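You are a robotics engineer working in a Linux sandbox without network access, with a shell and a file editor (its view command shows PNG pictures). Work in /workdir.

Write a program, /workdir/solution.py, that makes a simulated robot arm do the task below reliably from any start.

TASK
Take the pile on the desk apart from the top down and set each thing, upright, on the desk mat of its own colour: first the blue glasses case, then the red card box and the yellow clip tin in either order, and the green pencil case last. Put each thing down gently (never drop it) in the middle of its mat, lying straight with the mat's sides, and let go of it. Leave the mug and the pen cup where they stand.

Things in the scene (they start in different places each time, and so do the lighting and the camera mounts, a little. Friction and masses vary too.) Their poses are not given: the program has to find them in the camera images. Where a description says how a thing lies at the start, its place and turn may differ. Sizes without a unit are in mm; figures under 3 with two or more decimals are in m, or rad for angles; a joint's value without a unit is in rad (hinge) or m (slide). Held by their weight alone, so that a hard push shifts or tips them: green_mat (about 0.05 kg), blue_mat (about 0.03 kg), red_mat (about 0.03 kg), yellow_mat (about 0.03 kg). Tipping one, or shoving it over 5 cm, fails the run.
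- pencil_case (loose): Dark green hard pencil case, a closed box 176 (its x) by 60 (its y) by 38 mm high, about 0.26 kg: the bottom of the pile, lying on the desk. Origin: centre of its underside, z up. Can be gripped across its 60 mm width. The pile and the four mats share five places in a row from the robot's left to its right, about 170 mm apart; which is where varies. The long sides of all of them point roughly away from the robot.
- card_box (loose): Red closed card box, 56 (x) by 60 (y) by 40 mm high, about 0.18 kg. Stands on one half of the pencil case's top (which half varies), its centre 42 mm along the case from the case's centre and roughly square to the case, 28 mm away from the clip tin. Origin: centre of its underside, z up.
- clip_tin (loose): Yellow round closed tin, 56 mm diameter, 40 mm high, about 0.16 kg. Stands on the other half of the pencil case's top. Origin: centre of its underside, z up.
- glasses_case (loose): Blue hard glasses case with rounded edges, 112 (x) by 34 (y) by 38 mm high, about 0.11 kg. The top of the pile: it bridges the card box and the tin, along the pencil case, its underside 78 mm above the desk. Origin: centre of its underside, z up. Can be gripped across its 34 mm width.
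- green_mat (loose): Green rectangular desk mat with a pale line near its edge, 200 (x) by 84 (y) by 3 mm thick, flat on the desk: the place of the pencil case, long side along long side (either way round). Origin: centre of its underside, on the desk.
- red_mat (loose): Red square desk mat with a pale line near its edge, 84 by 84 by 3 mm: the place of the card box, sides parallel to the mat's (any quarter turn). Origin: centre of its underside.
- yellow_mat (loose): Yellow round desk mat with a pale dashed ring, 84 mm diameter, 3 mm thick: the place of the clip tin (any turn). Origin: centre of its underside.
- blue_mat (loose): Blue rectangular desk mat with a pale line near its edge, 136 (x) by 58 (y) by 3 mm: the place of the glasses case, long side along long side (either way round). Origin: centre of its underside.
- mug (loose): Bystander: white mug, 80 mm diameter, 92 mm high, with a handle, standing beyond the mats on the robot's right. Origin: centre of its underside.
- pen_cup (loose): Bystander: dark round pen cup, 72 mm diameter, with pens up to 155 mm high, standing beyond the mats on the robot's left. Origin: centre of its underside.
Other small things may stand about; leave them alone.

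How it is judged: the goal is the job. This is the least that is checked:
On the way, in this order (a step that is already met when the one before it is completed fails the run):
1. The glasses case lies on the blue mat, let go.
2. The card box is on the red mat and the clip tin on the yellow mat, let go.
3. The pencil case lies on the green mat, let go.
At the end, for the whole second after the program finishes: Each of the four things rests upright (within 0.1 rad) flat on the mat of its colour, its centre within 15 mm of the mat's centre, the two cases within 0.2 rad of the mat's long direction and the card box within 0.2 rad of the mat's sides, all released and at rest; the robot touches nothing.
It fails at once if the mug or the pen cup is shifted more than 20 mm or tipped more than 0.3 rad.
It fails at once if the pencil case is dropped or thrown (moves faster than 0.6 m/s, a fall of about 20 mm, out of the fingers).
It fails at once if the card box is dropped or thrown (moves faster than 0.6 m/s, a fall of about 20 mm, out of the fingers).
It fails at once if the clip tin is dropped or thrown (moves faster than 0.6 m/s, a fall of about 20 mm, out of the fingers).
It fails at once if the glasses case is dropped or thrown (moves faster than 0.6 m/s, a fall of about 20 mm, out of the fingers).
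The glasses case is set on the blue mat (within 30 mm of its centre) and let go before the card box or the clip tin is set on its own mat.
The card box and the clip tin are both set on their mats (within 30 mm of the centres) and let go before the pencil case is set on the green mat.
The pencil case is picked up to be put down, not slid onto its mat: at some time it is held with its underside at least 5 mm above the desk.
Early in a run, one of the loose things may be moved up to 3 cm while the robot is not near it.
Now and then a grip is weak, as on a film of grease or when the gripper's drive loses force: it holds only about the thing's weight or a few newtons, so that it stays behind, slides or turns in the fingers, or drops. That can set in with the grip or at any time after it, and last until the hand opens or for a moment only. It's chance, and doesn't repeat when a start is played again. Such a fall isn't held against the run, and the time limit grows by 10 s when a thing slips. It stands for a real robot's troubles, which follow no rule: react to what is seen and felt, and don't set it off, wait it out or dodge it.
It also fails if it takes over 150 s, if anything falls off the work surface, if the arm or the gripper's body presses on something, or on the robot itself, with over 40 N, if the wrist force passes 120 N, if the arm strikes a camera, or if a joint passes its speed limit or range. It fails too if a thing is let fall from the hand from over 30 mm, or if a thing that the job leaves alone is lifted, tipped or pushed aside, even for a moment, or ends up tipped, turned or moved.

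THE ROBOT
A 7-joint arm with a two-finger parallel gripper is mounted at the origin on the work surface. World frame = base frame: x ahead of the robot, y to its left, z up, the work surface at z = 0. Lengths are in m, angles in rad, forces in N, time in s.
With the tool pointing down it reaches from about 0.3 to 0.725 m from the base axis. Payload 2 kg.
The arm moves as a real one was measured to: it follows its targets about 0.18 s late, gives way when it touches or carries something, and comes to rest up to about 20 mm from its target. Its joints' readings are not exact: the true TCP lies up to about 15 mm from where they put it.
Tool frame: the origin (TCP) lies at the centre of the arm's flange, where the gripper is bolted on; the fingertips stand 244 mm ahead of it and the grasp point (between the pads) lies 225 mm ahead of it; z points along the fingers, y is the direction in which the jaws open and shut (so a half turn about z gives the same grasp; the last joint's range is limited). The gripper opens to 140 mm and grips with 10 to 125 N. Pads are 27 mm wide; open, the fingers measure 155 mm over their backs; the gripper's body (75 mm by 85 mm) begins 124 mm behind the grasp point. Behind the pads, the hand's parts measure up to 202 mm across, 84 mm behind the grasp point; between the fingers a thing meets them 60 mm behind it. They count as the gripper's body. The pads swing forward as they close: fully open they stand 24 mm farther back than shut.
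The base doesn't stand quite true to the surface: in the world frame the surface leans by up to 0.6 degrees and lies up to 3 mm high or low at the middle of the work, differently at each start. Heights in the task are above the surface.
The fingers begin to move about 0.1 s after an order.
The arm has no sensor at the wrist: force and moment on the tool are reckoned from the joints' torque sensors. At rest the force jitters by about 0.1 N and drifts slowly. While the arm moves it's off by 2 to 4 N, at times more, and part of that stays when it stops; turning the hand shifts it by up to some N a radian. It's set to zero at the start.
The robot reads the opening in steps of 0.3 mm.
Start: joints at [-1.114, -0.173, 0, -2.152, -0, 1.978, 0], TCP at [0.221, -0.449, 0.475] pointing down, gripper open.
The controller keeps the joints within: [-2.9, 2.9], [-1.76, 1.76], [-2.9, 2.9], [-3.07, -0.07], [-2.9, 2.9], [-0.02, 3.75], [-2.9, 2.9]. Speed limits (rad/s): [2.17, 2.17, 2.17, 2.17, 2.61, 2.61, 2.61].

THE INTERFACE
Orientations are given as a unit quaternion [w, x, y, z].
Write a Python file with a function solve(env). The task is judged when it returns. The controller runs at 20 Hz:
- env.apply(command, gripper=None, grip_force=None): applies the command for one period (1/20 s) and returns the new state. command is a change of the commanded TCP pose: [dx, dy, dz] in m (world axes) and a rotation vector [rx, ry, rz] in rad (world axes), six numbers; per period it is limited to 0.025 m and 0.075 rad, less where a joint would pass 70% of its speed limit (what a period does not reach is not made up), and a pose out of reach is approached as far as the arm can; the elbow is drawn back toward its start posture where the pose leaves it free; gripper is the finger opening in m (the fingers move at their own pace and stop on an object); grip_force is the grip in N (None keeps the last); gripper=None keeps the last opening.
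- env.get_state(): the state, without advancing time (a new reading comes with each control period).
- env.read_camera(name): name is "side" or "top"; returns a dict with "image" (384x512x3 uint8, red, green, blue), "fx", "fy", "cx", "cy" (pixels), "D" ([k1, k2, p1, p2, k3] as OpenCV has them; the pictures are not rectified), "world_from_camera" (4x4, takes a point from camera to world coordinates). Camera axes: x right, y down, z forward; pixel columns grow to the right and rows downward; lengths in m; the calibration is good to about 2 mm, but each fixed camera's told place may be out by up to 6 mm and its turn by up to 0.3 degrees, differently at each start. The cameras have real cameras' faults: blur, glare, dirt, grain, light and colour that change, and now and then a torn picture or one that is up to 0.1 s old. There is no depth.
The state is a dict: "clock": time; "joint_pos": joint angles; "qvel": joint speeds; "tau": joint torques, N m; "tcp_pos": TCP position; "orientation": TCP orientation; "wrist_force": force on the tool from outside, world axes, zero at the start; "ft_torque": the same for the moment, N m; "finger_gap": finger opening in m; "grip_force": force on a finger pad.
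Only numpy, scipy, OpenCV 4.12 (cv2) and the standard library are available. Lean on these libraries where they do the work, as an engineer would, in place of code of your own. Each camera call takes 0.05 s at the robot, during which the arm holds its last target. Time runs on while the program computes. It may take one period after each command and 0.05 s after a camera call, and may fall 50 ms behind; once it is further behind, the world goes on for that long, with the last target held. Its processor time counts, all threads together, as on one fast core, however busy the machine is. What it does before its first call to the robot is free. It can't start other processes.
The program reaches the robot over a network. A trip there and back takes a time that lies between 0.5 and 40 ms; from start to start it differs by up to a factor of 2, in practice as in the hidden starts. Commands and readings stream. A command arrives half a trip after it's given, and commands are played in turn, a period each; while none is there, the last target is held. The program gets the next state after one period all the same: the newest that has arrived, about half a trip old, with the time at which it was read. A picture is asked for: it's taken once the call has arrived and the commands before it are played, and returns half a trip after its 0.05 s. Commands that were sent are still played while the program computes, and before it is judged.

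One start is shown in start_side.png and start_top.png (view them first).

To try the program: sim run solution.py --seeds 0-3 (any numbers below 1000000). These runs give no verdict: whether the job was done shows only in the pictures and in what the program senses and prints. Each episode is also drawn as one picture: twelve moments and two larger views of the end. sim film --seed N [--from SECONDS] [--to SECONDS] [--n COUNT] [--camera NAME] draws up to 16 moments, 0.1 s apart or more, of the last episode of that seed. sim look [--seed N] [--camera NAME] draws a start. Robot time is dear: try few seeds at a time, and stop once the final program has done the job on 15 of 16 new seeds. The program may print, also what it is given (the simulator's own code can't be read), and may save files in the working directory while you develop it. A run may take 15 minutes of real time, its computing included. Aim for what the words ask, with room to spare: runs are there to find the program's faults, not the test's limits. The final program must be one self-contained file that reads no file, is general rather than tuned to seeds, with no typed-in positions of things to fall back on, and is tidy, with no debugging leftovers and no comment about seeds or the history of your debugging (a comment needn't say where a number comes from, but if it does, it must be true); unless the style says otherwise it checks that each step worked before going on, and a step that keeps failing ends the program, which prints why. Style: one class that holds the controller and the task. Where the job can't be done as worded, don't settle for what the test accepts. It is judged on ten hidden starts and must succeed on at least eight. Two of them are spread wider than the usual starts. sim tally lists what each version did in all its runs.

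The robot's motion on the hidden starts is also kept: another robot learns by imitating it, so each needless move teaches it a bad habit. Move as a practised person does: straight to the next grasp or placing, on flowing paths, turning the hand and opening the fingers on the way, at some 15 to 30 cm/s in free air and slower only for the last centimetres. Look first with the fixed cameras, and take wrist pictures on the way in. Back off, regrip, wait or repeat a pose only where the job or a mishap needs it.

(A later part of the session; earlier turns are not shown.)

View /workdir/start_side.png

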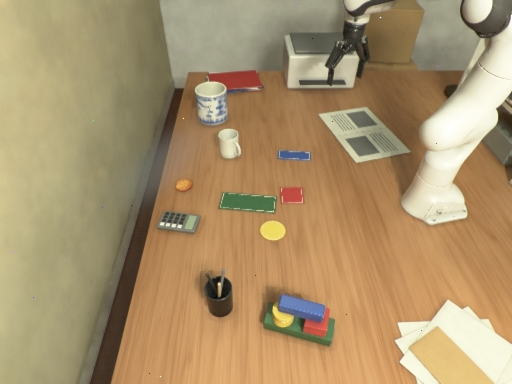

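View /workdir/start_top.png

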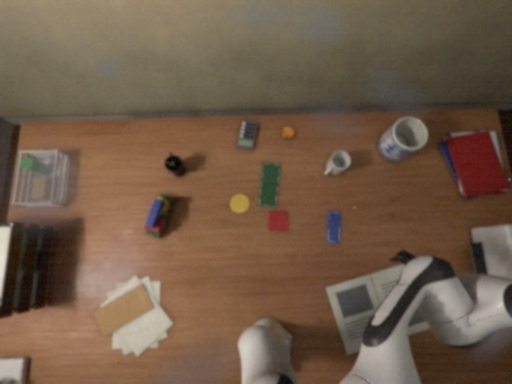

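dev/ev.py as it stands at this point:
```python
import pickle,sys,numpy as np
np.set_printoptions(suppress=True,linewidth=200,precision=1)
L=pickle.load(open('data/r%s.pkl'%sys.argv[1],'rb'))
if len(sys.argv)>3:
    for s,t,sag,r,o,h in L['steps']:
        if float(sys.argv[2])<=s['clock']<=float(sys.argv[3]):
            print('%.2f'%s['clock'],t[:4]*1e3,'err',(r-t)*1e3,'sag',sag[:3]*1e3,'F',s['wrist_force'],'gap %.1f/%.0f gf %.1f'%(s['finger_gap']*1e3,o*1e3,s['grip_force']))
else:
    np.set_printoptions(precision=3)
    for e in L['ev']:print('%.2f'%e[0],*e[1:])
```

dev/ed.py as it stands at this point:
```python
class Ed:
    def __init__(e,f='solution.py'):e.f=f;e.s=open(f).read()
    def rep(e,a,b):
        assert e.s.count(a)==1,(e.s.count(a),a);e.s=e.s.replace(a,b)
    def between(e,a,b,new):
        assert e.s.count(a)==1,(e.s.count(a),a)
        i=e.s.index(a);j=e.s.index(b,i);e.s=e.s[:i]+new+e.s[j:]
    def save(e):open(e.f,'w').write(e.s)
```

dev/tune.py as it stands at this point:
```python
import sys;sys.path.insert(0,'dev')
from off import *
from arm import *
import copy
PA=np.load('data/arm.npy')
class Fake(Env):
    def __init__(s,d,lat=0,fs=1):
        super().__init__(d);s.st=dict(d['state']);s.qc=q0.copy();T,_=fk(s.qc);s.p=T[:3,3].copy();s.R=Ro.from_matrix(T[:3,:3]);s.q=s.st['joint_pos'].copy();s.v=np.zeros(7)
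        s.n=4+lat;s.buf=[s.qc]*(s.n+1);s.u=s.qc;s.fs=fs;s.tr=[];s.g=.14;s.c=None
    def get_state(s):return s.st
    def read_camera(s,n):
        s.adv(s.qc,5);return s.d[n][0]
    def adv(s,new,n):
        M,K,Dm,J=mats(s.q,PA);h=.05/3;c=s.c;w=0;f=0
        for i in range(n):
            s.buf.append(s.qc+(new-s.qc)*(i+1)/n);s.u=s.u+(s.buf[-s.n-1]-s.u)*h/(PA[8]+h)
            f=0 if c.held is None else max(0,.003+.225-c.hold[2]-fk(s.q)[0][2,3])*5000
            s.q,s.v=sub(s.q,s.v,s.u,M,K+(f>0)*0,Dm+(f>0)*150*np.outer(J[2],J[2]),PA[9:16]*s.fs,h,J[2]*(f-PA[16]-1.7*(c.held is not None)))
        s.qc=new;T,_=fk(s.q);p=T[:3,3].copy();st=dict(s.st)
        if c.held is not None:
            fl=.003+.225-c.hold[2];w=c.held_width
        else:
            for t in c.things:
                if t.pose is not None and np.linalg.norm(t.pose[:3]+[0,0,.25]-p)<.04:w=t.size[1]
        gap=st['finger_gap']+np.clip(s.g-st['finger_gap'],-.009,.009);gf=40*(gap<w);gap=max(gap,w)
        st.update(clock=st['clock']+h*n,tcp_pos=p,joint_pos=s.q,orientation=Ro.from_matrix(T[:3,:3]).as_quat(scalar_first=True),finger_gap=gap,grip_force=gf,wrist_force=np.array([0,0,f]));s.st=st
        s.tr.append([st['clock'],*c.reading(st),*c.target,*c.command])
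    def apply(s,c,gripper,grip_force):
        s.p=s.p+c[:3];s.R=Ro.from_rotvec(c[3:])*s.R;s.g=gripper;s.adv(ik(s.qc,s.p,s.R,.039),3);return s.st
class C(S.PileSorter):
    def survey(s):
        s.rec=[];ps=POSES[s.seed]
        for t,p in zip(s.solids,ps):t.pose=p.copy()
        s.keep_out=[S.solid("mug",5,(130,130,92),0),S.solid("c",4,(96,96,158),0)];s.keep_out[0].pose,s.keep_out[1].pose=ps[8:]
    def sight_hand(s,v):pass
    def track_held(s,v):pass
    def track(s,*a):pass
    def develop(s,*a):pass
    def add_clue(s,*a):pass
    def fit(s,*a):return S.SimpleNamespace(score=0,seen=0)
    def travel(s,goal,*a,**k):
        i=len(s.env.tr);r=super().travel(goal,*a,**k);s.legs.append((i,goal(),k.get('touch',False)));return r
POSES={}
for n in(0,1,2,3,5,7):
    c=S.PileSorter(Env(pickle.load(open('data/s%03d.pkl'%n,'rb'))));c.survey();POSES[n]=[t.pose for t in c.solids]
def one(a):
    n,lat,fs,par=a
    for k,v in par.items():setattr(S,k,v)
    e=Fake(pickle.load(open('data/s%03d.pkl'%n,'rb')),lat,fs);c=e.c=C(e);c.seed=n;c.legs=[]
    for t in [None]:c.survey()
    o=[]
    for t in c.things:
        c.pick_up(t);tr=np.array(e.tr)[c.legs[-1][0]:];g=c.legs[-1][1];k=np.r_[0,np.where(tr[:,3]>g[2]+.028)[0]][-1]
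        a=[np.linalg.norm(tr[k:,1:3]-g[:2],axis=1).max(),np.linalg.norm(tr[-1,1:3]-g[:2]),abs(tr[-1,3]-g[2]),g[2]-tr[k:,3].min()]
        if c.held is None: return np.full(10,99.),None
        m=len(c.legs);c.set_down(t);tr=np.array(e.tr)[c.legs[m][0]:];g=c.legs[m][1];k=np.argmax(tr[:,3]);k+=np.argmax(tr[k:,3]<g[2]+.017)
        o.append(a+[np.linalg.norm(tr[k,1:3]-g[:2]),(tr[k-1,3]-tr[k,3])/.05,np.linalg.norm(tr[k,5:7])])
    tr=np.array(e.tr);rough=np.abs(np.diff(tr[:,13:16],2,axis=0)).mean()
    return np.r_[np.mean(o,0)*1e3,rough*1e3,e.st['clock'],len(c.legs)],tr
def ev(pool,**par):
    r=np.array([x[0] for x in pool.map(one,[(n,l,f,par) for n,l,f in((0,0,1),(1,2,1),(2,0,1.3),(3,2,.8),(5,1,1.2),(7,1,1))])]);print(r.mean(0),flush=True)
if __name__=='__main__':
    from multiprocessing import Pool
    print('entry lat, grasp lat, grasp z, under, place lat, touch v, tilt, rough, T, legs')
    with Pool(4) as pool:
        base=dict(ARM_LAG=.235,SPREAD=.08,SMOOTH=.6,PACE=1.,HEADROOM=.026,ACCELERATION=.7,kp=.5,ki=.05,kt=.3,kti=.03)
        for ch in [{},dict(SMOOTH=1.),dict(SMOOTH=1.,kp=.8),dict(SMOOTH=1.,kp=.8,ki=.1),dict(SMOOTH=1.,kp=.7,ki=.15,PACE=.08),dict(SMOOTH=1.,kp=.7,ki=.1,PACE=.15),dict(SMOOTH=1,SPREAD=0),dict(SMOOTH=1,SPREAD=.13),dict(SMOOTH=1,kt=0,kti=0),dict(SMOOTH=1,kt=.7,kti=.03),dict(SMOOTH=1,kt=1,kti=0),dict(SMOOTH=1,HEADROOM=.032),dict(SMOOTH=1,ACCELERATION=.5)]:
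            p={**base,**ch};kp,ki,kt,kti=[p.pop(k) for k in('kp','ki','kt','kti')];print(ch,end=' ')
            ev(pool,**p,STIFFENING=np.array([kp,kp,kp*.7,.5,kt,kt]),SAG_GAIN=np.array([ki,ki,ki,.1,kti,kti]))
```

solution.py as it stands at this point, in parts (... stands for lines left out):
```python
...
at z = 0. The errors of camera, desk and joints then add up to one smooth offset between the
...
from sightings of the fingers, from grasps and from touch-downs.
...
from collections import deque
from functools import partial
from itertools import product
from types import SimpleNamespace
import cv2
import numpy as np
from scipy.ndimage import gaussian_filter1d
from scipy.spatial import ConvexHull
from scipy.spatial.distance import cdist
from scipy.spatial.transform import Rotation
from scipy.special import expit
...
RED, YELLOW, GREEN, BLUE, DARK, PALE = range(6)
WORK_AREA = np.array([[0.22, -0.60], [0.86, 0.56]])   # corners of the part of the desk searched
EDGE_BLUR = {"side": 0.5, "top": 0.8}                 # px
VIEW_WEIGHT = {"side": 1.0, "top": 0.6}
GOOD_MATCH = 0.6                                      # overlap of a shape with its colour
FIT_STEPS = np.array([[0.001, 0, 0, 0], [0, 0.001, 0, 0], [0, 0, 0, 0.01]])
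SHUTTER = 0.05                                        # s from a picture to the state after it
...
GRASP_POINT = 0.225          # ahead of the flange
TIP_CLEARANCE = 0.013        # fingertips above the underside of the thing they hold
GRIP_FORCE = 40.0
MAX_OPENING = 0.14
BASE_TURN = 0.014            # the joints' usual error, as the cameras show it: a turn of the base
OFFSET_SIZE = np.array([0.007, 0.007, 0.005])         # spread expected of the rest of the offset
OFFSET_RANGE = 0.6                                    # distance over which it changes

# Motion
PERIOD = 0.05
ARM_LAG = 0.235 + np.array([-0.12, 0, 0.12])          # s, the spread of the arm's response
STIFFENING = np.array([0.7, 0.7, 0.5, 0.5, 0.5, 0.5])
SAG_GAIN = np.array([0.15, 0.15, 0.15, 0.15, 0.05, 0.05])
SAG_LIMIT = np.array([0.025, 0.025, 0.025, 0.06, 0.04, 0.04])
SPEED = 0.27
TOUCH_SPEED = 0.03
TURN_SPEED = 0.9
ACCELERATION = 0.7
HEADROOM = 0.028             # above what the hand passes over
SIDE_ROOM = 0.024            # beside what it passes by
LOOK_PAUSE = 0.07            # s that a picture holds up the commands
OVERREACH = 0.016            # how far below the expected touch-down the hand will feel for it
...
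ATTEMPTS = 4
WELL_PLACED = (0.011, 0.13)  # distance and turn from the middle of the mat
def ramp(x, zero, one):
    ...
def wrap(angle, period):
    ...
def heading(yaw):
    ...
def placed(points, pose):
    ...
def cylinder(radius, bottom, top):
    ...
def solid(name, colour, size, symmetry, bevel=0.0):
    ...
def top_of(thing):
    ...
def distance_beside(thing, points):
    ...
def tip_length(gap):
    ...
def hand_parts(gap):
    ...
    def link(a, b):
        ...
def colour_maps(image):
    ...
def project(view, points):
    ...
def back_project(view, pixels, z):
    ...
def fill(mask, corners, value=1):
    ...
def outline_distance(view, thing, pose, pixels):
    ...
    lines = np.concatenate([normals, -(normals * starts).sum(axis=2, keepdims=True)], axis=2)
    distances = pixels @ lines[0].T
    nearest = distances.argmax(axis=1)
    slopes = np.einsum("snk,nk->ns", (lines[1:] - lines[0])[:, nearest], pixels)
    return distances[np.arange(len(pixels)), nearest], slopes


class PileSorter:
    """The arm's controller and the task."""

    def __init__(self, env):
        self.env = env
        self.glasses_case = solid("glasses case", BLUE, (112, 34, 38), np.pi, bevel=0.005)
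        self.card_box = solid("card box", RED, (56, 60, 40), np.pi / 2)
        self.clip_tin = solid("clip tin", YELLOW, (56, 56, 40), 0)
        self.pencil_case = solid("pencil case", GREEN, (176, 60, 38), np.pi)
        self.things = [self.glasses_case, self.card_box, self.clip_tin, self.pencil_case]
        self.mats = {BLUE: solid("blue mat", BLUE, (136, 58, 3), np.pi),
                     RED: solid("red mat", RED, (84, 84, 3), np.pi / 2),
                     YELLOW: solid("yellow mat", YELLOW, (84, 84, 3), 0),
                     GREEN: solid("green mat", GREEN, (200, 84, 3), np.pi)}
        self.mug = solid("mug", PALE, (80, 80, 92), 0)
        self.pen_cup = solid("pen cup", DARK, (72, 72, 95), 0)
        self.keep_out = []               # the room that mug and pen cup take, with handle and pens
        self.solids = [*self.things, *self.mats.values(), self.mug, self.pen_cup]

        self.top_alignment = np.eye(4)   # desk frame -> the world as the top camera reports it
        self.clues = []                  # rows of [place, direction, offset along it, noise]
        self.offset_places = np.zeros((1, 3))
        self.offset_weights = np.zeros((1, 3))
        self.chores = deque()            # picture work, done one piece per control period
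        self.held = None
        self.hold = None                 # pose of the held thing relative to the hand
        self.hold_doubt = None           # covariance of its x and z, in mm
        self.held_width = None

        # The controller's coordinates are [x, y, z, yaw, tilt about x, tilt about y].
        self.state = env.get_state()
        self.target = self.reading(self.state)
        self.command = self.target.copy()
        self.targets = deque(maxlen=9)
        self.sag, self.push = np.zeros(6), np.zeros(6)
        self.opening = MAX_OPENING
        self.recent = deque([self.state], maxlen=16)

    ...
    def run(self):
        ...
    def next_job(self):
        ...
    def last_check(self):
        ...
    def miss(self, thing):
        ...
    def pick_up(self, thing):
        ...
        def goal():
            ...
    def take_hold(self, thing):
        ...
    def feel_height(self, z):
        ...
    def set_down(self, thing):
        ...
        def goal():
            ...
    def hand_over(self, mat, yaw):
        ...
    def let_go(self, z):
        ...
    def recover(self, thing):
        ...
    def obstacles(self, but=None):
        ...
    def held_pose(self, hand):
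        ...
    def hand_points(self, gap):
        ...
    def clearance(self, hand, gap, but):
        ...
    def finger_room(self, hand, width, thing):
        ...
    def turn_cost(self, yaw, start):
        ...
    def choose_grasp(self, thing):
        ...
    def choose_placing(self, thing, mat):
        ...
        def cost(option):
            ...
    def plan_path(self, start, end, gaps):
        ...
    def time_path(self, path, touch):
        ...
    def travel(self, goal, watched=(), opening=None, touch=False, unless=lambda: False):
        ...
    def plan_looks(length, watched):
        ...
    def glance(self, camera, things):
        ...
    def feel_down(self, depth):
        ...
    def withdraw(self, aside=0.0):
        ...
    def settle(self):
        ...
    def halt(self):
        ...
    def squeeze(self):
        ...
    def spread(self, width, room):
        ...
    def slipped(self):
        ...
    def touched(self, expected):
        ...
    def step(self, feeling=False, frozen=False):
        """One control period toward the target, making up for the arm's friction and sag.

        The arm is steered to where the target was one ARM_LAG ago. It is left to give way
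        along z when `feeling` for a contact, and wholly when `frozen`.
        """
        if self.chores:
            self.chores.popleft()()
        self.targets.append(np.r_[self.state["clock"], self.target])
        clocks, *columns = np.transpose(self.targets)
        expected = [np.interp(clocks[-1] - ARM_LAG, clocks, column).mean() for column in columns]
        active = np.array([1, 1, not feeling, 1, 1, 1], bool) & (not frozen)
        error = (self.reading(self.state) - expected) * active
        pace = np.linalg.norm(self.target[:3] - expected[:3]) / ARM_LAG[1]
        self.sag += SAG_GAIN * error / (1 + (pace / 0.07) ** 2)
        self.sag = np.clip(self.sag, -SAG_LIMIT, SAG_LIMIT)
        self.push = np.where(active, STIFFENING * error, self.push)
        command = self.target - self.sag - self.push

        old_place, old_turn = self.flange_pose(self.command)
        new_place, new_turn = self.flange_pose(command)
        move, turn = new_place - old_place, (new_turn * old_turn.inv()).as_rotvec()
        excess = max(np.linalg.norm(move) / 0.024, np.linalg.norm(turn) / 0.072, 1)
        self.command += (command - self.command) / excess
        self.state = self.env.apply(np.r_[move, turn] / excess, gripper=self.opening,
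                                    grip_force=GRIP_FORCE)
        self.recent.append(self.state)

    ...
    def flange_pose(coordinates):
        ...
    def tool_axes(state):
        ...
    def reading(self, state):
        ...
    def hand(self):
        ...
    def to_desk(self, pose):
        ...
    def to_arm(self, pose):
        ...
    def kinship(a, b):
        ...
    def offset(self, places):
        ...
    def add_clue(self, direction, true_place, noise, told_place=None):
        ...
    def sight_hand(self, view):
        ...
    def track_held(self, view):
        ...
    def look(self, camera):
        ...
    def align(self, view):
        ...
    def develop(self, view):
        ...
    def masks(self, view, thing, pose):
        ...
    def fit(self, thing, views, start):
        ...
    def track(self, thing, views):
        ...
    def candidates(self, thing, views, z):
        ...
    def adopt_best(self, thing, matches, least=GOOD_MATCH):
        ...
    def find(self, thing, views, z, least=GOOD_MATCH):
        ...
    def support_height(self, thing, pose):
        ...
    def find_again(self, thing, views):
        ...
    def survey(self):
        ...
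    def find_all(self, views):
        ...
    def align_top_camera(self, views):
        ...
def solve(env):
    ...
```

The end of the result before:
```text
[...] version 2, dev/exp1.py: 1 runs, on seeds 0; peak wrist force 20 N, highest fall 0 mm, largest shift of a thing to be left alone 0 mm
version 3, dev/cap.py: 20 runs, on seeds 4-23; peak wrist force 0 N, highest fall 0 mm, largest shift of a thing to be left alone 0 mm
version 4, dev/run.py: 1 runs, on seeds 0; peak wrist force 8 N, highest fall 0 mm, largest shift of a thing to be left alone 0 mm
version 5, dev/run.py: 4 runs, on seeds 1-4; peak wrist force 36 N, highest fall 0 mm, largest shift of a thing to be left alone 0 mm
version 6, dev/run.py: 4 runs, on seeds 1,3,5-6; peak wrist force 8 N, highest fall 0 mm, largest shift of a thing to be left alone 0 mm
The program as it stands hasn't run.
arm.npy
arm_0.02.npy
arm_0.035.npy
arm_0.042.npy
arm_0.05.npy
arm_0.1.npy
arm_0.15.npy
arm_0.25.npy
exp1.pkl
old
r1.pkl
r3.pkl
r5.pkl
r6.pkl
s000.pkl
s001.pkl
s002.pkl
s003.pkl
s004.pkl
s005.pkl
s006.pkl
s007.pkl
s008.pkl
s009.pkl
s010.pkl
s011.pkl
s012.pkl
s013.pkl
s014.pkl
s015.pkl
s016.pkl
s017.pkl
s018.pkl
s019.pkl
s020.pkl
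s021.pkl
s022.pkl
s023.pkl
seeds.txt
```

```bash
cd /workdir && cat -n solution.py | sed -n '758,768p;990,1100p'; cat dev/vw.py dev/arm.py; python3 dev/ev.py 3 15.0 17.2
```

View /workdir/start_side.png

```text
   758	
   759	        told = view.hand[:3]
   760	        pixels = project(view, told + view.offset + np.r_[np.zeros((1, 3)), 0.001 * np.eye(3)])
   761	        slopes = (pixels[1:] - pixels[0]).T / 0.001
   762	        view.offset = view.offset + np.linalg.pinv(slopes) @ moved
   763	        view.hand_seen = True
   764	        for slope in slopes:
   765	            scale = np.linalg.norm(slope)
   766	            # A picture may be older than it seems, which matters when the hand moves.
   767	            noise = np.hypot(0.35 / scale, 0.015 * slope @ view.velocity / scale)
   768	            self.add_clue(slope / scale, told + view.offset, noise, told)
   990	
   991	    def find_all(self, views):
   992	        """Returns the first thing that is not found, if any."""
   993	        glasses, box, tin, case = self.things
   994	        if not self.find(glasses, views, case.size[2] + box.size[2], least=0.5):
   995	            return glasses
   996	        ends = [placed(np.array([x, 0, -box.size[2]]), glasses.pose) for x in (-0.042, 0.042)]
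   997	        ends = [np.r_[end, glasses.pose[3]] for end in ends]
   998	        pairs = [(self.fit(box, views, a), self.fit(tin, views, b)) for a, b in (ends, ends[::-1])]
   999	        for thing, match in zip((box, tin), max(pairs, key=lambda p: p[0].score + p[1].score)):
  1000	            if not self.adopt_best(thing, [match], least=0.3):
  1001	                return thing
  1002	        if not self.adopt_best(case, [self.fit(case, views, glasses.pose * (1, 1, 0, 1))], 0.3):
  1003	            return case
  1004	        for thing in [*self.mats.values(), self.mug, self.pen_cup]:
  1005	            if not self.find(thing, views, 0.0, least=0.45):
  1006	                return thing
  1007	
  1008	        self.align_top_camera(views)
  1009	        for thing in self.solids:
  1010	            self.adopt_best(thing, [self.fit(thing, views, thing.pose)], least=0)
  1011	        self.track(self.mats[BLUE], views[:1])
  1012	        self.keep_out = [solid("mug", PALE, (130, 130, 92), 0),
  1013	                         solid("pen cup", DARK, (96, 96, 158), 0)]
  1014	        self.keep_out[0].pose, self.keep_out[1].pose = self.mug.pose, self.pen_cup.pose
  1015	        return None
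  1016	
  1017	    def align_top_camera(self, views):
  1018	        """Make the top camera agree with the side camera on the things that both see well."""
  1019	        rows, gaps = [np.diag([0.1, 0.08, 0.08])], [np.zeros((3, 2))]
  1020	        for thing in [self.glasses_case, *self.mats.values()]:
  1021	            side, top = (self.fit(thing, [view], thing.pose) for view in views)
  1022	            weight = np.prod([ramp(m.score, 0.6, 0.8) * ramp(m.seen, 0.3, 0.7) for m in (side, top)])
  1023	            rows.append(weight * np.array([[1, side.pose[0] - 0.5, side.pose[1]]]))
  1024	            gaps.append(weight * (top.pose - side.pose)[None, :2])
  1025	        shift, per_x, per_y = np.linalg.lstsq(np.vstack(rows), np.vstack(gaps), rcond=None)[0]
  1026	        correction = np.eye(4)
  1027	        correction[:2] += np.c_[per_x, per_y, np.zeros(2), shift - 0.5 * per_x]
  1028	        self.top_alignment = self.top_alignment @ correction
  1029	        self.align(views[1])
  1030	
  1031	
  1032	def solve(env):
  1033	    try:
  1034	        PileSorter(env).run()
  1035	    except RuntimeError as error:
  1036	        print("Stopped:", error)
import sys;sys.path.insert(0,'dev')
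from off import *
from types import SimpleNamespace as NS
def load(seed):
    L=pickle.load(open('data/r%s.pkl'%seed,'rb'));return L
def ctx(L,i):
    d=L['views'][i];c=S.PileSorter(Env(dict(state=L['steps'][0][0])))
    for t,p in zip(c.solids,d['poses']):t.pose=None if p is None else p.copy()
    c.held=next((t for t in c.things if t.name==d['held']),None);c.hold=d['hold'];c.offset_places=d['op'];c.offset_weights=d['ow']
    for t,g in zip(c.solids,d.get('growth',[])):t.growth=dict(g)
    v=NS(**d);v.held=c.held
    return c,v
if __name__=='__main__':
  L=load(sys.argv[1]);T=[]
  for i in sys.argv[2:]:
    c,v=ctx(L,int(i));f=v.flange+c.offset(v.flange[None])[0];g=f+.225*v.axes[:,2]
    if c.held:c.held.pose=c.held_pose(np.r_[g,np.arctan2(v.axes[1,0],v.axes[0,0])])
    Z=6;im=draw(c,v,Z);mm=np.zeros(im.shape[:2],np.uint8)
    for p in S.hand_parts(v.gap):S.fill(mm,(S.project(v,f+p@v.axes.T)+.5)*Z-.5)
    cv2.drawContours(im,cv2.findContours(mm,cv2.RETR_LIST,1)[0],-1,(255,0,255),1)
    u=(S.project(v,g[None])[0]*Z).astype(int);t=cv2.getRectSubPix(im,(480,480),(float(u[0]),float(u[1]-20)));cv2.putText(t,'%s %.1f'%(i,v.t),(5,20),0,.6,(255,255,255),2);T.append(t)
  while len(T)%4:T.append(T[0]*0)
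  cv2.imwrite('pics/z.png',np.vstack([np.hstack(T[i:i+4]) for i in range(0,len(T),4)])[...,::-1])
import sys;sys.path.insert(0,'dev')
from ident import *
KQ=np.array([40,30,50,25,35,25,10.]);DQ=np.array([4,6,5,5,3,2,1.])
def mats(q,p):
    T=np.eye(4);Z=[];O=[]
    for a,d,al,t in zip(A,Dd,AL,q):
        c,s,ca,sa=np.cos(t),np.sin(t),np.cos(al),np.sin(al)
        T=T@np.array([[c,-s,0,a],[s*ca,c*ca,-sa,-d*sa],[s*sa,c*sa,ca,d*ca],[0,0,0,1]]);Z.append(T[:3,2]);O.append(T[:3,3])
    Z=np.array(Z);O=np.array(O);J=np.vstack([np.cross(Z,O[6]-O).T,Z.T])
    M=np.eye(7)*p[6]
    for m,pt,n in((5.5,O[3],3),(2.8,O[4],4),(2.3,O[6],7)):
        Jv=np.cross(Z,pt-O).T;Jv[:,n:]=0;M=M+m*Jv.T@Jv
    return M,J.T@(np.repeat(p[:2],3)[:,None]*J)+np.diag(KQ*p[4]),J.T@(np.repeat(p[2:4],3)[:,None]*J)+np.diag(DQ*p[5]),J
def sub(q,v,u,M,K,Dm,F,h,ext=0):
    Am=M+h*Dm+h*h*K;b=M@v+h*(K@(u-q)+ext);w=v
    for i in range(3):w=np.linalg.solve(Am+np.diag(h*F/np.sqrt(w*w+1e-5)),b)
    return q+h*w,w
P0=np.array([350,10,27,1.2,1,.8,.05,.08,.02,.8,1,.8,1.2,.8,.6,.5,2])
def prep(name,n,g):
    st,cm=data(name);st=st[:n];q=q0.copy();o=[]
    for c in cm[:n]:q=ik(q,*c,g=g);o.append(q)
    Q=np.array([s['joint_pos'] for s in st]);return np.array([s['clock'] for s in st]),np.array(o),Q,np.array([fk(q)[1] for q in Q])
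def sim(p,d):
    t,qc,Q,J=d;h=.0167;T=np.arange(t[0]-.05,t[-1]+h,h);tt=np.maximum.accumulate(np.c_[t-.05,t-1e-4].ravel())
    U=np.array([np.interp(T-p[7],tt,np.c_[np.r_[c[0],c[:-1]],c].ravel()) for c in qc.T]).T
    q=Q[0];U=U+0;v=np.zeros(7);u=U[0];o=[]
    for i,x in enumerate(U):
        if i%9==0:M,K,Dm,Jq=mats(q,p)
        u=u+(x-u)*h/(p[8]+h);o.append(q);q,v=sub(q,v,u,M,K,Dm,p[9:16],h,-Jq[2]*p[16])
    o=np.array(o);e=np.array([np.interp(t,T,c) for c in o.T]).T-Q
    return np.einsum('nij,nj->ni',J,e)*[1,1,1,.25,.25,.15]*1e3
if __name__=='__main__':
    from scipy.optimize import least_squares
    from multiprocessing import Pool
    D=[prep('exp1',690,.039),prep('0',999,.039)]
    def res(x):return np.vstack([sim(P0*np.exp(x),d) for d in D]).ravel()
    with Pool(4) as pool:
        def jac(x):
            r=pool.map(res,[x]+[x+.03*e for e in np.eye(len(x))]);return np.r_[(np.array(r[1:])-r[0]).T/.03,np.eye(len(x))*3]
        r=least_squares(lambda x:np.r_[res(x),3*x],np.zeros(17),jac,loss='soft_l1',max_nfev=14)
    p=P0*np.exp(r.x);print(p,np.abs(r.fun[:-17].reshape(-1,6)).mean(0),np.abs(r.fun[:690*6].reshape(-1,6)).mean(0));np.save('data/arm.npy',p)
15.04 [ 585.9 -184.8   71.1  177.9] err [-23.2  42.2   9.2 -28.4 -12.8  -6.5] sag [-2.1  1.9 -5.4] F [-0.5 -2.3 -3.9] gap 58.6/0 gf 41.6
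15.09 [ 590.8 -197.1   68.9  182.2] err [-23.4  45.4   8.9 -29.8 -13.8  -8.1] sag [-2.2  1.9 -5.4] F [-1.6 -0.5 -4.2] gap 58.6/0 gf 41.6
15.14 [ 595.7 -209.5   66.7  185.6] err [-23.3  49.2   8.9 -27.7 -13.7 -10.4] sag [-2.3  2.  -5.3] F [-0.9  1.1 -2.5] gap 58.6/0 gf 41.6
15.19 [ 600.3 -221.2   64.5  188. ] err [-22.9  51.5   9.1 -24.3 -13.2 -12.1] sag [-2.4  2.1 -5.3] F [-1.4  0.4 -2.8] gap 58.6/0 gf 41.6
15.24 [ 604.4 -231.4   62.6  189.6] err [-22.2  51.    9.3 -20.4 -12.8 -12.4] sag [-2.5  2.2 -5.3] F [-1.9  0.5 -3.1] gap 58.6/0 gf 41.6
15.29 [ 607.8 -239.9   60.4  190.6] err [-21.   47.7   9.8 -16.6 -12.4 -11.9] sag [-2.6  2.4 -5.3] F [-1.2  0.  -3.3] gap 58.6/0 gf 41.6
15.34 [ 611.8 -250.    55.1  191.4] err [-20.7  44.9  13.5 -13.7 -12.1 -10.9] sag [-2.6  2.5 -5.3] F [ 0.   0.3 -2.7] gap 58.6/0 gf 41.6
15.49 [ 613.6 -254.3   47.9  191.7] err [-11.2  11.2  14.2 -11.4 -13.1  -8.7] sag [-2.8  2.4 -5.1] F [-0.8 -2.  -3.1] gap 58.6/0 gf 41.6
15.54 [ 613.9 -255.3   44.1  192.8] err [ -8.8   2.6  14.8 -13.5 -13.7  -8.2] sag [-3.1  2.2 -4.9] F [-0.9 -2.3 -3.1] gap 58.6/0 gf 41.6
15.59 [ 614.  -255.7   40.9  193.6] err [ -6.9  -3.4  14.6 -15.  -14.2  -7.4] sag [-3.4  1.7 -4.7] F [-2.1 -2.  -1.4] gap 58.6/0 gf 41.6
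15.64 [ 614.  -256.    38.2  194.1] err [ -5.5  -6.3  13.3 -15.6 -14.3  -5.6] sag [-3.7  0.9 -4.7] F [-0.2 -2.6 -2.3] gap 58.6/0 gf 41.6
15.69 [ 614.1 -256.1   36.1  194.4] err [ -4.8  -6.4  11.2 -14.8 -13.4  -1.8] sag [-4.1  0.  -4.7] F [-0.2 -2.3 -4. ] gap 58.6/0 gf 41.6
15.74 [ 614.1 -256.2   34.3  194.6] err [ -4.5  -4.    8.5 -11.9 -10.6   2.7] sag [-4.5 -0.8 -4.7] F [-0.7 -1.5 -3.1] gap 58.6/0 gf 41.6
15.79 [ 614.1 -256.3   32.7  194.7] err [-4.4 -0.3  6.  -7.7 -6.7  7.1] sag [-4.9 -1.4 -4.7] F [-1.1 -1.4 -2.7] gap 58.6/0 gf 41.6
15.84 [ 614.1 -256.3   31.2  194.8] err [-4.2  3.4  4.  -3.3 -3.2 10.5] sag [-5.4 -1.5 -4.7] F [-0.7 -0.  -4.4] gap 58.6/0 gf 41.6
15.89 [ 614.1 -256.3   29.7  194.8] err [-3.6  6.4  2.8  0.3 -0.9 11.8] sag [-5.9 -1.2 -4.7] F [-1.3 -0.8 -3.7] gap 58.6/0 gf 41.6
15.94 [ 614.1 -256.4   28.2  194.9] err [-2.8  8.   2.3  2.6 -0.1 11.3] sag [-6.3 -0.4 -4.7] F [-1.  -0.2 -2.7] gap 58.6/0 gf 41.6
15.99 [ 614.1 -256.4   26.7  194.9] err [-2.   8.2  2.4  3.3 -0.7  9.8] sag [-6.6  0.5 -4.7] F [-0.9 -0.8 -3.4] gap 58.6/0 gf 41.6
16.04 [ 614.1 -256.4   25.2  194.9] err [-1.3  7.4  2.7  2.6 -1.9  7.7] sag [-6.9  1.6 -4.7] F [-2.2 -0.2 -0.7] gap 58.6/0 gf 42.0
16.09 [ 614.1 -256.4   23.7  194.9] err [-0.6  5.9  4.4  1.  -3.1  5.1] sag [-7.1  2.5 -4.7] F [-1.3 -0.3 -3.6] gap 58.6/0 gf 41.6
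16.14 [ 614.1 -256.4   22.2  194.9] err [-0.2  3.8  6.  -1.5 -4.1  3. ] sag [-7.1  3.2 -4.7] F [-2.1 -0.8 -2.3] gap 58.6/0 gf 41.6
16.19 [ 614.1 -256.4   20.7  194.9] err [-0.2  1.6  7.2 -4.4 -4.8  1.8] sag [-7.2  3.7 -4.7] F [-1.  -0.3  1.3] gap 58.6/0 gf 41.9
16.24 [ 614.1 -256.4   28.   194.9] err [-0.4 -0.5 -0.  -6.6 -5.1  1.1] sag [-7.2  3.7 -4.7] F [-1.8  0.4  2.6] gap 58.6/0 gf 41.9
16.38 [ 614.1 -256.4   28.   194.9] err [-0.7 -3.4  0.2 -9.1 -4.6 -0.4] sag [-7.2  3.7 -4.7] F [-1.2 -1.2 -2.4] gap 58.6/79 gf 41.7
16.43 [ 614.1 -256.4   28.   194.9] err [-0.7 -3.6  0.1 -9.4 -4.3 -0.5] sag [-7.2  3.7 -4.7] F [-1.5 -0.9 -1.5] gap 58.6/79 gf 41.7
16.48 [ 614.1 -256.4   28.   194.9] err [-0.7 -3.5  0.1 -9.4 -4.2 -0.5] sag [-7.2  3.7 -4.7] F [-1.5 -1.2 -2.7] gap 59.7/79 gf 20.8
16.53 [ 614.1 -256.4   28.   194.9] err [-0.7 -3.4  0.1 -9.3 -4.  -0.5] sag [-7.2  3.7 -4.7] F [-1.8 -0.8 -1.8] gap 70.6/79 gf 0.0
16.58 [ 614.1 -256.4   29.3  194.9] err [-0.4 -3.2 -1.2 -9.  -3.7 -1. ] sag [-7.2  3.2 -4.6] F [-2.   0.2 -2.4] gap 78.1/79 gf 0.0
16.63 [ 614.1 -256.4   31.6  194.9] err [-0.1 -2.9 -3.3 -8.7 -3.3 -1.6] sag [-7.3  2.7 -4.5] F [-2.3 -0.2 -1.6] gap 78.7/79 gf 0.0
16.68 [ 614.1 -256.5   36.   194.9] err [ 0.3 -2.5 -7.5 -8.2 -2.7 -2.2] sag [-7.3  2.4 -4.5] F [-2.6 -0.6 -2.1] gap 78.7/79 gf 0.0
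16.73 [ 614.2 -256.5   42.2  194.9] err [  1.   -1.5 -13.5  -7.   -2.   -3. ] sag [-7.3  2.2 -4.6] F [-2.3 -1.4 -2.1] gap 78.7/79 gf 0.0
16.78 [ 614.2 -256.6   50.1  194.9] err [  2.   -0.2 -21.1  -5.2  -1.4  -4.4] sag [-7.2  2.1 -4.7] F [-2.3 -1.2 -1.9] gap 78.7/79 gf 0.0
16.83 [ 614.2 -256.6   59.8  194.9] err [  3.6   0.9 -29.9  -3.2  -1.1  -6.8] sag [-7.1  2.  -4.8] F [-1.3  0.3 -2.9] gap 78.7/79 gf 0.0
16.88 [ 614.3 -256.7   71.3  194.9] err [  5.6   1.5 -39.5  -1.7  -1.4 -10.3] sag [-7.   2.1 -5. ] F [-1.4 -0.4 -2.4] gap 78.7/79 gf 0.0
16.93 [ 614.3 -256.7   84.3  194.9] err [  7.3   1.8 -49.1  -0.8  -1.7 -13. ] sag [-6.9  2.1 -5.2] F [-1.9 -0.1 -3.1] gap 78.7/79 gf 0.0
16.98 [ 614.3 -256.8   96.2  194.9] err [  8.2   1.8 -55.7  -0.6  -1.1 -13.9] sag [-6.8  2.1 -5.4] F [-0.9 -1.3 -5.1] gap 78.7/98 gf 0.0
17.03 [ 614.3 -256.5  106.4  194.9] err [  8.7   1.3 -58.1  -1.    0.3 -13.6] sag [-6.7  2.1 -5.6] F [-1.4  0.2 -3.6] gap 78.7/98 gf 0.0
17.08 [ 614.1 -255.5  114.8  195. ] err [  8.9  -0.  -55.9  -1.5   2.1 -12.5] sag [-6.6  2.2 -5.9] F [-0.3 -0.9 -2. ] gap 79.5/98 gf 0.0
17.13 [ 613.6 -253.1  121.   195. ] err [  9.   -3.  -49.3  -2.    3.7 -11.4] sag [-6.4  2.2 -6.2] F [-0.2  0.1 -2.2] gap 90.7/98 gf 0.0
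17.18 [ 612.8 -249.1  124.9  195.1] err [  9.4  -7.6 -38.8  -2.3   4.6 -11.5] sag [-6.2  2.2 -6.5] F [-1.6 -0.6 -1.5] gap 97.7/98 gf 0.0
```

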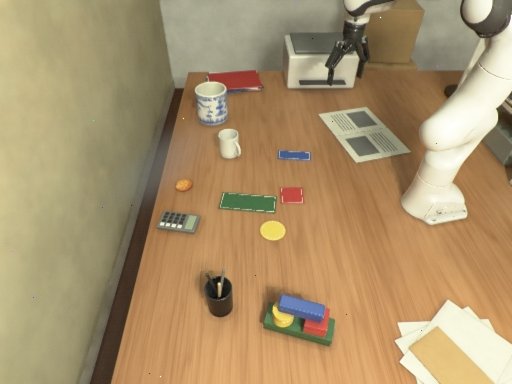

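```bash
cd /workdir && cat > /tmp/p.py <<'EOF'
import sys;sys.path.insert(0,'dev')
from ed import Ed
e=Ed()
e.between('''    def find_all(self, views):''','''        for thing in [*self.mats.values(), self.mug, self.pen_cup]:''','''    def fit_pile(self, views, start):
        """Matches for the four things, taking the blue patch at `start` for the pile's top."""
        glasses, box, tin, case = self.things
        top = self.fit(glasses, views, start)
        glasses.pose = top.pose
        ends = [np.r_[placed(np.array([x, 0, -box.size[2]]), top.pose), top.pose[3]]
                for x in (-0.042, 0.042)]
        pairs = [(self.fit(box, views, a), self.fit(tin, views, b)) for a, b in (ends, ends[::-1])]
        return [top, *max(pairs, key=total_score)]

    def find_all(self, views):
        """Returns the first thing that is not found, if any."""
        glasses, box, tin, case = self.things
        starts = list(self.candidates(glasses, views, case.size[2] + box.size[2]))
        if not starts:
            return glasses
        pile = max((self.fit_pile(views, start) for start in starts), key=total_score)
        for thing, match in zip(self.things, pile):
            if not self.adopt_best(thing, [match], least=0.3):
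                return thing
        if not self.adopt_best(case, [self.fit(case, views, glasses.pose * (1, 1, 0, 1))], 0.3):
            return case
''')
e.rep('''class PileSorter:''','''def total_score(matches):
    return sum(match.score for match in matches)


class PileSorter:''')
e.rep('''Matches for the four things, taking''','''Matches for the upper three things, taking''')
e.rep('''        self.push = np.where(active, STIFFENING * error, self.push)
''','''        rate = (error - self.error) / max(clocks[-1] - clocks[-2], PERIOD) if len(clocks) > 1 else 0
        self.error = error
        self.push = np.where(active, STIFFENING * error + DAMPING * rate, self.push)
''')
e.rep('''self.sag, self.push = np.zeros(6), np.zeros(6)''','''self.sag, self.push, self.error = np.zeros((3, 6))''')
e.rep('''SAG_GAIN = ''','''DAMPING = np.zeros(6)
SAG_GAIN = ''')
e.save()
EOF
python3 /tmp/p.py; OMP_NUM_THREADS=1 python3 dev/off.py -g
```

```text
000 1.53s  1, 1(87/80) -1,-1(88/65)  2,-2(86/57)  5, 3(93/68) -1,-0(87/86)  0,-0(79/79) -0,-0(83/86) -2, 1(98/89) -4,-5(87/88) -2,-0(67/72) rep 0.1 0.00
     483,-192,-0.05 528,-190,-0.02 442,-183,-0.18 483,-189,-0.04 521,38,-0.22 439,243,-0.12 436,-429,0.01 648,150,0.11 727,-346,0.01 705,384,-0.04 clr [187.  132.6 210.6 145.  127.7]
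001 1.18s -1,-1(86/77)  2, 1(88/47)  3, 2(84/61)  0, 3(86/60)  0, 0(81/85)  0,-1(76/77) -0, 0(89/86)  0, 1(97/95)  2,-12(80/83)  1,-0(64/76) rep 0.1 0.00
     628,-65,0.34 669,-51,0.37 589,-66,0.27 630,-66,0.31 561,-424,0.03 411,221,-0.01 452,-264,0.03 630,250,-0.03 749,-340,-0.16 644,368,0.05 clr [171.2 111.  187.6 114.3  11. ]
002 1.19s -1, 0(88/78)  0, 2(91/58)  7, 3(89/31) -2,-1(94/59) -0, 0(88/84) -0, 1(80/81)  2,-1(89/81)  1, 0(97/95) -4,-0(96/88)  1, 3(76/72) rep 0.5 0.01
     478,276,-0.52 441,299,-0.49 512,260,-0.52 475,279,-0.53 643,116,-0.16 453,-294,0.04 499,101,-0.07 431,-75,-0.20 670,-356,-0.10 728,335,0.15 clr [160.3 110.9 124.1  55.  232. ]
003 1.02s -0,-1(88/78) -2, 3(91/59) -9, 9(92/49)  3, 0(95/47) -0, 0(77/86)  0, 1(79/79)  0, 1(95/85) -0,-1(95/95) -1,-5(90/86)  2, 5(71/75) rep 0.1 0.01
     471,210,-0.05 430,208,-0.02 516,212,-0.13 474,210,0.00 431,-435,0.00 619,-248,0.19 424,368,0.04 616,-61,-0.16 692,-363,0.00 666,391,0.05 clr [168.1 168.8  12.4  69.9 168.7]
004 1.06s -1,-1(88/76) -1, 3(92/66) -3,19(82/62) -1,-6(73/46)  1, 1(87/84)  0, 0(81/80)  0,-0(85/84) -0,-0(95/94) -4,-3(93/85)  3,-3(61/77) rep 1.7 0.01
     503,412,-0.21 456,424,-0.29 541,405,-0.10 497,410,-0.26 554,171,-0.01 567,-35,-0.01 419,-260,0.00 632,-185,-0.12 719,-336,-0.20 687,356,-0.20 clr [126.9 122.8 209.7 208.3  58.1]
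005 1.40s  1, 1(85/82) -1,-3(89/65) -1,-3(87/60)  6, 5(92/68) -0,-0(89/87) -1,-2(81/78)  0, 1(86/83)  0, 1(98/97) -5,-4(95/86) 12,10(71/79) rep 0.4 0.01
     552,-365,0.26 594,-350,0.35 519,-373,0.31 555,-364,0.27 524,67,-0.11 512,-51,0.17 537,154,-0.05 489,327,-0.20 733,-291,0.19 734,318,0.16 clr [114.8 220.2 201.  159.1 160.1]
006 1.11s -2,-1(83/79) -0, 2(87/62) -5,-4(84/50) -5, 2(88/43)  2, 1(84/84)  0,-0(84/80)  1, 1(86/81) -0,-0(97/94) -0,-5(84/89)  1, 0(66/81) rep 0.5 0.00
     487,-279,0.49 450,-299,0.47 523,-249,0.63 486,-278,0.50 480,-148,0.15 486,150,0.13 594,35,0.01 608,376,-0.08 701,-358,-0.18 810,459,-0.01 clr [122.1  33.6 280.7 139.7 132.6]
007 1.18s -2, 1(87/76) -2,-1(88/56) -5, 3(90/27)  3, 2(93/54) -0, 0(86/85)  1,-0(79/78) -0, 0(95/86)  1,-1(97/94) -3,-2(91/86)  4,-2(75/77) rep 0.3 0.01
     593,-100,-0.38 557,-85,-0.38 636,-106,-0.31 597,-95,-0.39 440,-184,-0.10 500,-426,0.05 395,390,0.03 523,85,0.14 718,-317,0.06 719,350,0.03 clr [149.   57.  142.  241.4  51.8]
008 1.31s -0, 0(85/80)  0,-0(90/75)  9,-7(85/55)  5, 7(93/53) -0, 0(86/85) -0,-1(79/81)  0, 1(95/82)  0, 0(98/95) -0,-3(89/88)  1, 4(78/78) rep 0.3 0.02
     514,-259,0.56 550,-232,0.57 477,-272,0.52 513,-255,0.61 416,-104,-0.10 494,234,-0.07 521,354,-0.01 438,114,-0.05 695,-377,-0.13 666,380,-0.06 clr [104.5  95.9 127.2  63.2 244.5]
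009 1.12s -2,-0(87/75)  1,-2(91/47)  7,-1(91/46)  2, 4(94/59)  1,-1(89/86)  0, 1(80/76)  0, 0(83/86)  0, 1(98/94) -2,-13(81/84)  0, 2(82/71) rep 0.2 0.01
     515,70,0.38 553,86,0.44 477,61,0.47 513,70,0.40 527,212,-0.18 577,-213,0.11 371,-438,0.01 567,370,0.19 723,-364,-0.13 713,300,-0.11 clr [218.6  49.8  88.8 258.7  74.4]
010 1.14s -3,-2(88/79) -3,-1(89/55) -4,10(90/49)  1,-1(95/51)  1,-0(88/84) -0, 0(77/78)  2, 1(95/85)  1, 1(97/96) -1,-3(87/87)  5, 1(77/78) rep 0.4 0.01
     596,303,0.20 555,296,0.20 638,314,0.12 597,304,0.23 541,87,-0.06 535,-253,0.18 555,429,-0.00 603,-136,0.16 697,-375,-0.07 731,398,0.18 clr [ 87.3 107.   86.5  41.1 124.8]
011 1.69s  3,-0(88/79)  6, 4(87/ 0)  9, 9(84/ 3) -5, 0(90/34)  1,-1(83/88) -0, 2(79/74) -0, 1(91/84) -2,-1(97/96)  4,-13(82/86) -1, 4(77/77) rep 1.7 0.02
     500,239,-0.82 471,270,-0.79 536,216,-0.85 503,243,-0.80 569,-245,0.01 447,-93,0.13 566,-86,0.00 537,73,-0.16 733,-377,-0.09 656,315,-0.16 clr [ 76.9 101.9 193.4 139.7  39.5]
012 1.19s -5,-2(88/77) -1,-2(91/67) -4, 5(86/11) -1, 1(93/17)  1, 0(91/85)  3, 1(81/77)  1, 0(88/85)  0,-0(96/96) -1,-3(95/85)  5, 3(83/76) rep 0.8 0.01
     540,81,0.24 493,76,0.29 579,91,0.31 537,82,0.19 456,259,0.02 577,235,-0.03 510,-349,0.04 512,-190,-0.17 651,-315,0.03 727,344,0.03 clr [227.2  95.9  51.3  62.7  85.8]
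013 1.44s -0, 0(85/80)  3, 1(84/59)  2,-7(85/61)  5, 6(90/60)  1,-1(84/84) -1, 1(77/75)  0, 0(93/77)  0,-1(98/97) -1,-0(90/84)  7, 7(74/82) rep 0.3 0.01
     449,-408,-0.17 486,-417,-0.19 409,-394,-0.10 446,-409,-0.21 541,-254,0.15 555,61,-0.04 689,106,0.02 367,418,-0.21 669,-327,0.07 712,339,-0.02 clr [139.3  48.3 208.4 119.5 269.5]
014 1.30s -4,-1(90/75) -3, 2(88/51)  4, 0(90/18)  3, 5(93/50)  3,-0(88/86) -3, 1(79/81)  0, 0(92/83)  1,-0(96/94)  2,-1(95/85)  6, 5(75/83) rep 0.1 0.00
     610,245,0.06 565,241,-0.08 650,247,-0.08 609,242,0.03 662,37,-0.20 659,-209,-0.03 409,436,-0.02 482,-218,0.09 703,-347,-0.05 675,369,0.11 clr [ 46.8  99.9  20.6 110.6 149.4]
015 2.06s -3,-1(85/76) -1,-3(88/52)  0, 2(65/57)  1, 4(84/55)  0,-0(89/84)  0, 3(69/79) -0, 0(95/85)  0,-0(96/95)  2,-5(82/80)  3, 2(81/79) rep 0.1 0.00
     589,-28,0.03 628,-25,0.08 543,-16,0.20 587,-26,0.03 653,177,0.15 659,-170,0.16 462,425,-0.01 434,-280,-0.07 680,-368,0.02 671,337,-0.07 clr [221.3  47.9  55.3 141.8 154.1]
016 1.79s -3,-0(87/71)  2,-1(89/42)  3, 1(89/47) -3, 1(88/58)  0,-0(86/83) -0, 0(77/80)  1,-0(95/86)  1,-0(96/95)  1,-10(84/78)  6,13(56/74) rep 0.4 0.01
     635,63,0.24 675,69,0.20 592,55,0.24 632,60,0.16 436,-115,0.09 423,97,0.22 559,432,0.03 489,-334,0.16 752,-360,-0.07 711,295,0.06 clr [137.6 117.2  95.8 108.  162.5]
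017 2.50s -1,-0(88/76)  1, 0(90/59)  2, 5(86/ 1)  3, 4(94/59)  0,-0(89/85)  0, 0(79/78)  0, 0(81/84)  1,-1(96/96)  3,-2(95/88)  7, 1(78/77) rep 1.3 0.02
     674,-53,-0.06 628,-50,-0.09 710,-53,-0.02 669,-50,-0.08 458,92,0.05 444,404,-0.25 507,-277,0.10 490,-406,0.04 686,-361,-0.16 716,367,0.06 clr [178.2 115.8 190.1  96.5 113.2]
018 1.17s -2,-0(85/76)  0, 2(81/56)  4, 7(86/ 0)  5, 5(91/58)  0,-0(96/86) -1,-0(80/77)  0, 0(89/85)  1, 0(95/96)  5,-38(78/85)  5, 0(71/73) rep 0.2 0.00
     539,-188,-0.48 501,-175,-0.43 576,-205,-0.47 538,-188,-0.48 560,392,0.10 590,114,-0.19 420,205,-0.04 551,-406,0.03 745,-387,-0.07 724,338,0.08 clr [193.   88.  147.6 200.4  99.6]
019 1.24s -0, 1(86/78) -0, 1(88/67) -7,-6(83/58)  3, 4(93/53)  0,-1(83/84) -1, 1(80/80)  0,-1(94/81)  1,-1(96/95) -3,-2(95/85)  0,-1(74/79) rep 0.1 0.00
     466,-337,-0.18 427,-329,-0.25 513,-341,-0.12 467,-339,-0.22 586,-258,-0.02 519,134,0.06 575,277,-0.01 482,-94,0.01 747,-297,-0.04 693,357,-0.05 clr [190.9  41.3 180.6  58.7 145.5]
020 1.98s -2, 0(87/78)  1, 0(88/55) -9, 2(86/17)  4, 4(94/47)  0,-0(89/85)  1, 0(75/78)  0, 0(85/85)  0,-0(97/96) -3,-5(88/87)  2, 5(72/77) rep 0.4 0.00
     501,-119,-0.41 463,-103,-0.38 540,-131,-0.45 502,-116,-0.43 560,61,-0.12 444,293,0.14 429,-368,0.04 634,-261,0.21 721,-360,0.02 685,350,0.09 clr [224.1  95.9 163.  164.4  11.3]
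021 1.35s -4,-0(86/74) -2,-0(90/55) -5,10(88/45)  3,-0(94/49)  3, 0(83/83)  1,-3(59/79) -0, 0(82/84)  0, 0(96/95) -1,-2(87/87)  2,-1(79/79) rep 1.6 0.02
     591,134,0.09 553,127,0.06 638,139,0.01 594,134,0.10 551,37,0.10 369,237,0.06 493,-456,-0.02 536,-82,-0.16 689,-382,-0.20 693,315,0.08 clr [103.1  12.  113.9 114.2 111. ]
022 1.24s -2, 1(87/73)  4, 1(91/50)  5, 2(88/60) -0, 3(93/57)  1, 0(83/85)  1,-1(76/80)  0, 0(94/86) -0,-0(97/95) -3,-1(93/88)  2, 1(72/81) rep 0.2 0.01
     655,95,0.27 698,107,0.23 611,90,0.35 656,98,0.23 497,-326,-0.20 586,282,0.13 463,273,0.01 490,-152,0.16 729,-325,-0.06 688,371,-0.02 clr [166.7 131.3  51.5 126.  115.9]
023 1.06s -1,-2(91/77)  2, 1(91/59)  6,11(85/59)  2,-7(93/54) -0, 0(82/84) -0,-1(80/80)  0, 1(87/81)  0, 1(98/92) -1,-9(85/89)  2, 1(77/76) rep 0.2 0.00
     535,284,-0.12 574,277,-0.17 489,292,-0.05 531,283,-0.12 551,-386,-0.07 512,-290,-0.05 642,-81,-0.02 420,456,-0.12 732,-379,-0.10 681,348,0.07 clr [ 82.3  97.  135.6 180.8  68.2]
```

```bash
cd /workdir && nproc && python3 - <<'EOF'
s=open('dev/tune.py').read()
i=s.index("if __name__")
s=s[:i]
s=s.replace("""o.append(a+[np.linalg.norm(tr[k,1:3]-g[:2]),""","""k0=np.argmax(tr[:,3]);k0+=np.argmax(tr[k0:,3]<g[2]+.028)
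        o.append(a+[np.linalg.norm(tr[k0:,1:3]-g[:2],axis=1).max(),np.linalg.norm(tr[k,1:3]-tr[k-1,1:3])/.05,np.linalg.norm(tr[k,1:3]-g[:2]),""").replace("np.full(10,99.)","np.full(12,99.)")
s=s.replace("return np.r_[np.mean(o,0)*1e3,","return np.r_[np.sqrt(np.mean(np.square(o),0))*1e3,")
s+='''if __name__=='__main__':
    from multiprocessing import Pool
    print('entry lat, grasp lat, grasp z, under, place max lat, lat v, place lat, touch v, tilt, rough, T, legs')
    with Pool(4) as pool:
        base=dict(kp=.7,kd=0,kz=.5,ki=.15,ACCELERATION=.7,lag=.235,sp=.12,kt=.5,kdt=0)
        for ch in eval(sys.argv[1]):
            p={**base,**ch};kp,kd,kz,ki,lag,sp,kt,kdt=[p.pop(k) for k in('kp','kd','kz','ki','lag','sp','kt','kdt')];print(ch,end=' ')
            ev(pool,**p,ARM_LAG=lag+sp*np.array([-1,0,1]),STIFFENING=np.array([kp,kp,kz,.5,kt,kt]),DAMPING=np.array([kd,kd,kd/2,0,kdt,kdt]),SAG_GAIN=np.array([ki,ki,ki,.15,.05,.05]))
'''
open('dev/tune.py','w').write(s)
EOF
OMP_NUM_THREADS=1 python3 dev/tune.py "[{},dict(kp=.4),dict(kp=.2),dict(kd=.1),dict(kd=.2),dict(kd=.3),dict(kp=.4,kd=.1),dict(kp=.4,kd=.2),dict(kp=.4,kd=.2,ki=.08),dict(kp=.7,kd=.2,ki=.08),dict(kp=1,kd=.2),dict(kd=.2,lag=.2),dict(kd=.2,lag=.27)]"
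```

```text
4
entry lat, grasp lat, grasp z, under, place max lat, lat v, place lat, touch v, tilt, rough, T, legs
{} [10.49  7.76  1.78  1.99 10.49 14.73  8.25 25.78  9.1   1.54 24.49  8.  ]
{'kp': 0.4} [10.1   7.89  1.8   1.89 10.23 10.77  8.34 26.08  9.26  1.45 24.49  8.  ]
{'kp': 0.2} [10.14  8.13  1.87  1.88 10.55 11.07  8.53 25.95  9.14  1.39 24.51  8.  ]
{'kd': 0.1} [13.07  8.76  1.43  1.   12.13 32.67  8.35 28.44  8.52  2.77 24.47  8.  ]
{'kd': 0.2} [87.07 86.15 83.09 83.11 90.35 98.25 86.61 88.84 84.12 83.45 87.38 84.83]
{'kd': 0.3} [ 87.85  86.67  83.07  83.6   91.96 113.42 100.03  92.68  85.21  83.53  86.99  84.5 ]
{'kp': 0.4, 'kd': 0.1} [10.94  8.22  1.47  0.9  10.38 13.85  8.65 28.13  9.14  2.49 24.41  8.  ]
{'kp': 0.4, 'kd': 0.2} [ 74.91  73.23  66.73  66.84  77.64 116.43  69.72  77.55  69.41  67.85  76.01  70.67]
{'kp': 0.4, 'kd': 0.2, 'ki': 0.08} [99. 99. 99. 99. 99. 99. 99. 99. 99. 99. 99. 99.]
{'kp': 0.7, 'kd': 0.2, 'ki': 0.08} [ 89.8   88.01  83.18  83.01  90.77 115.01  86.88  89.9   84.23  83.44  88.06  85.17]
{'kp': 1, 'kd': 0.2} [122.19 122.18  85.46  85.46  91.85 120.69  86.41  90.43  84.38  83.43  87.05  85.33]
{'kd': 0.2, 'lag': 0.2} [151.1  151.1   86.57  86.59  92.75 118.46  94.37  90.2   84.35  83.38  86.57  84.67]
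{'kd': 0.2, 'lag': 0.27} [104.99 104.74  82.94  82.94  90.62 119.68  84.29  86.57  84.5   83.41  87.11  84.83]
```

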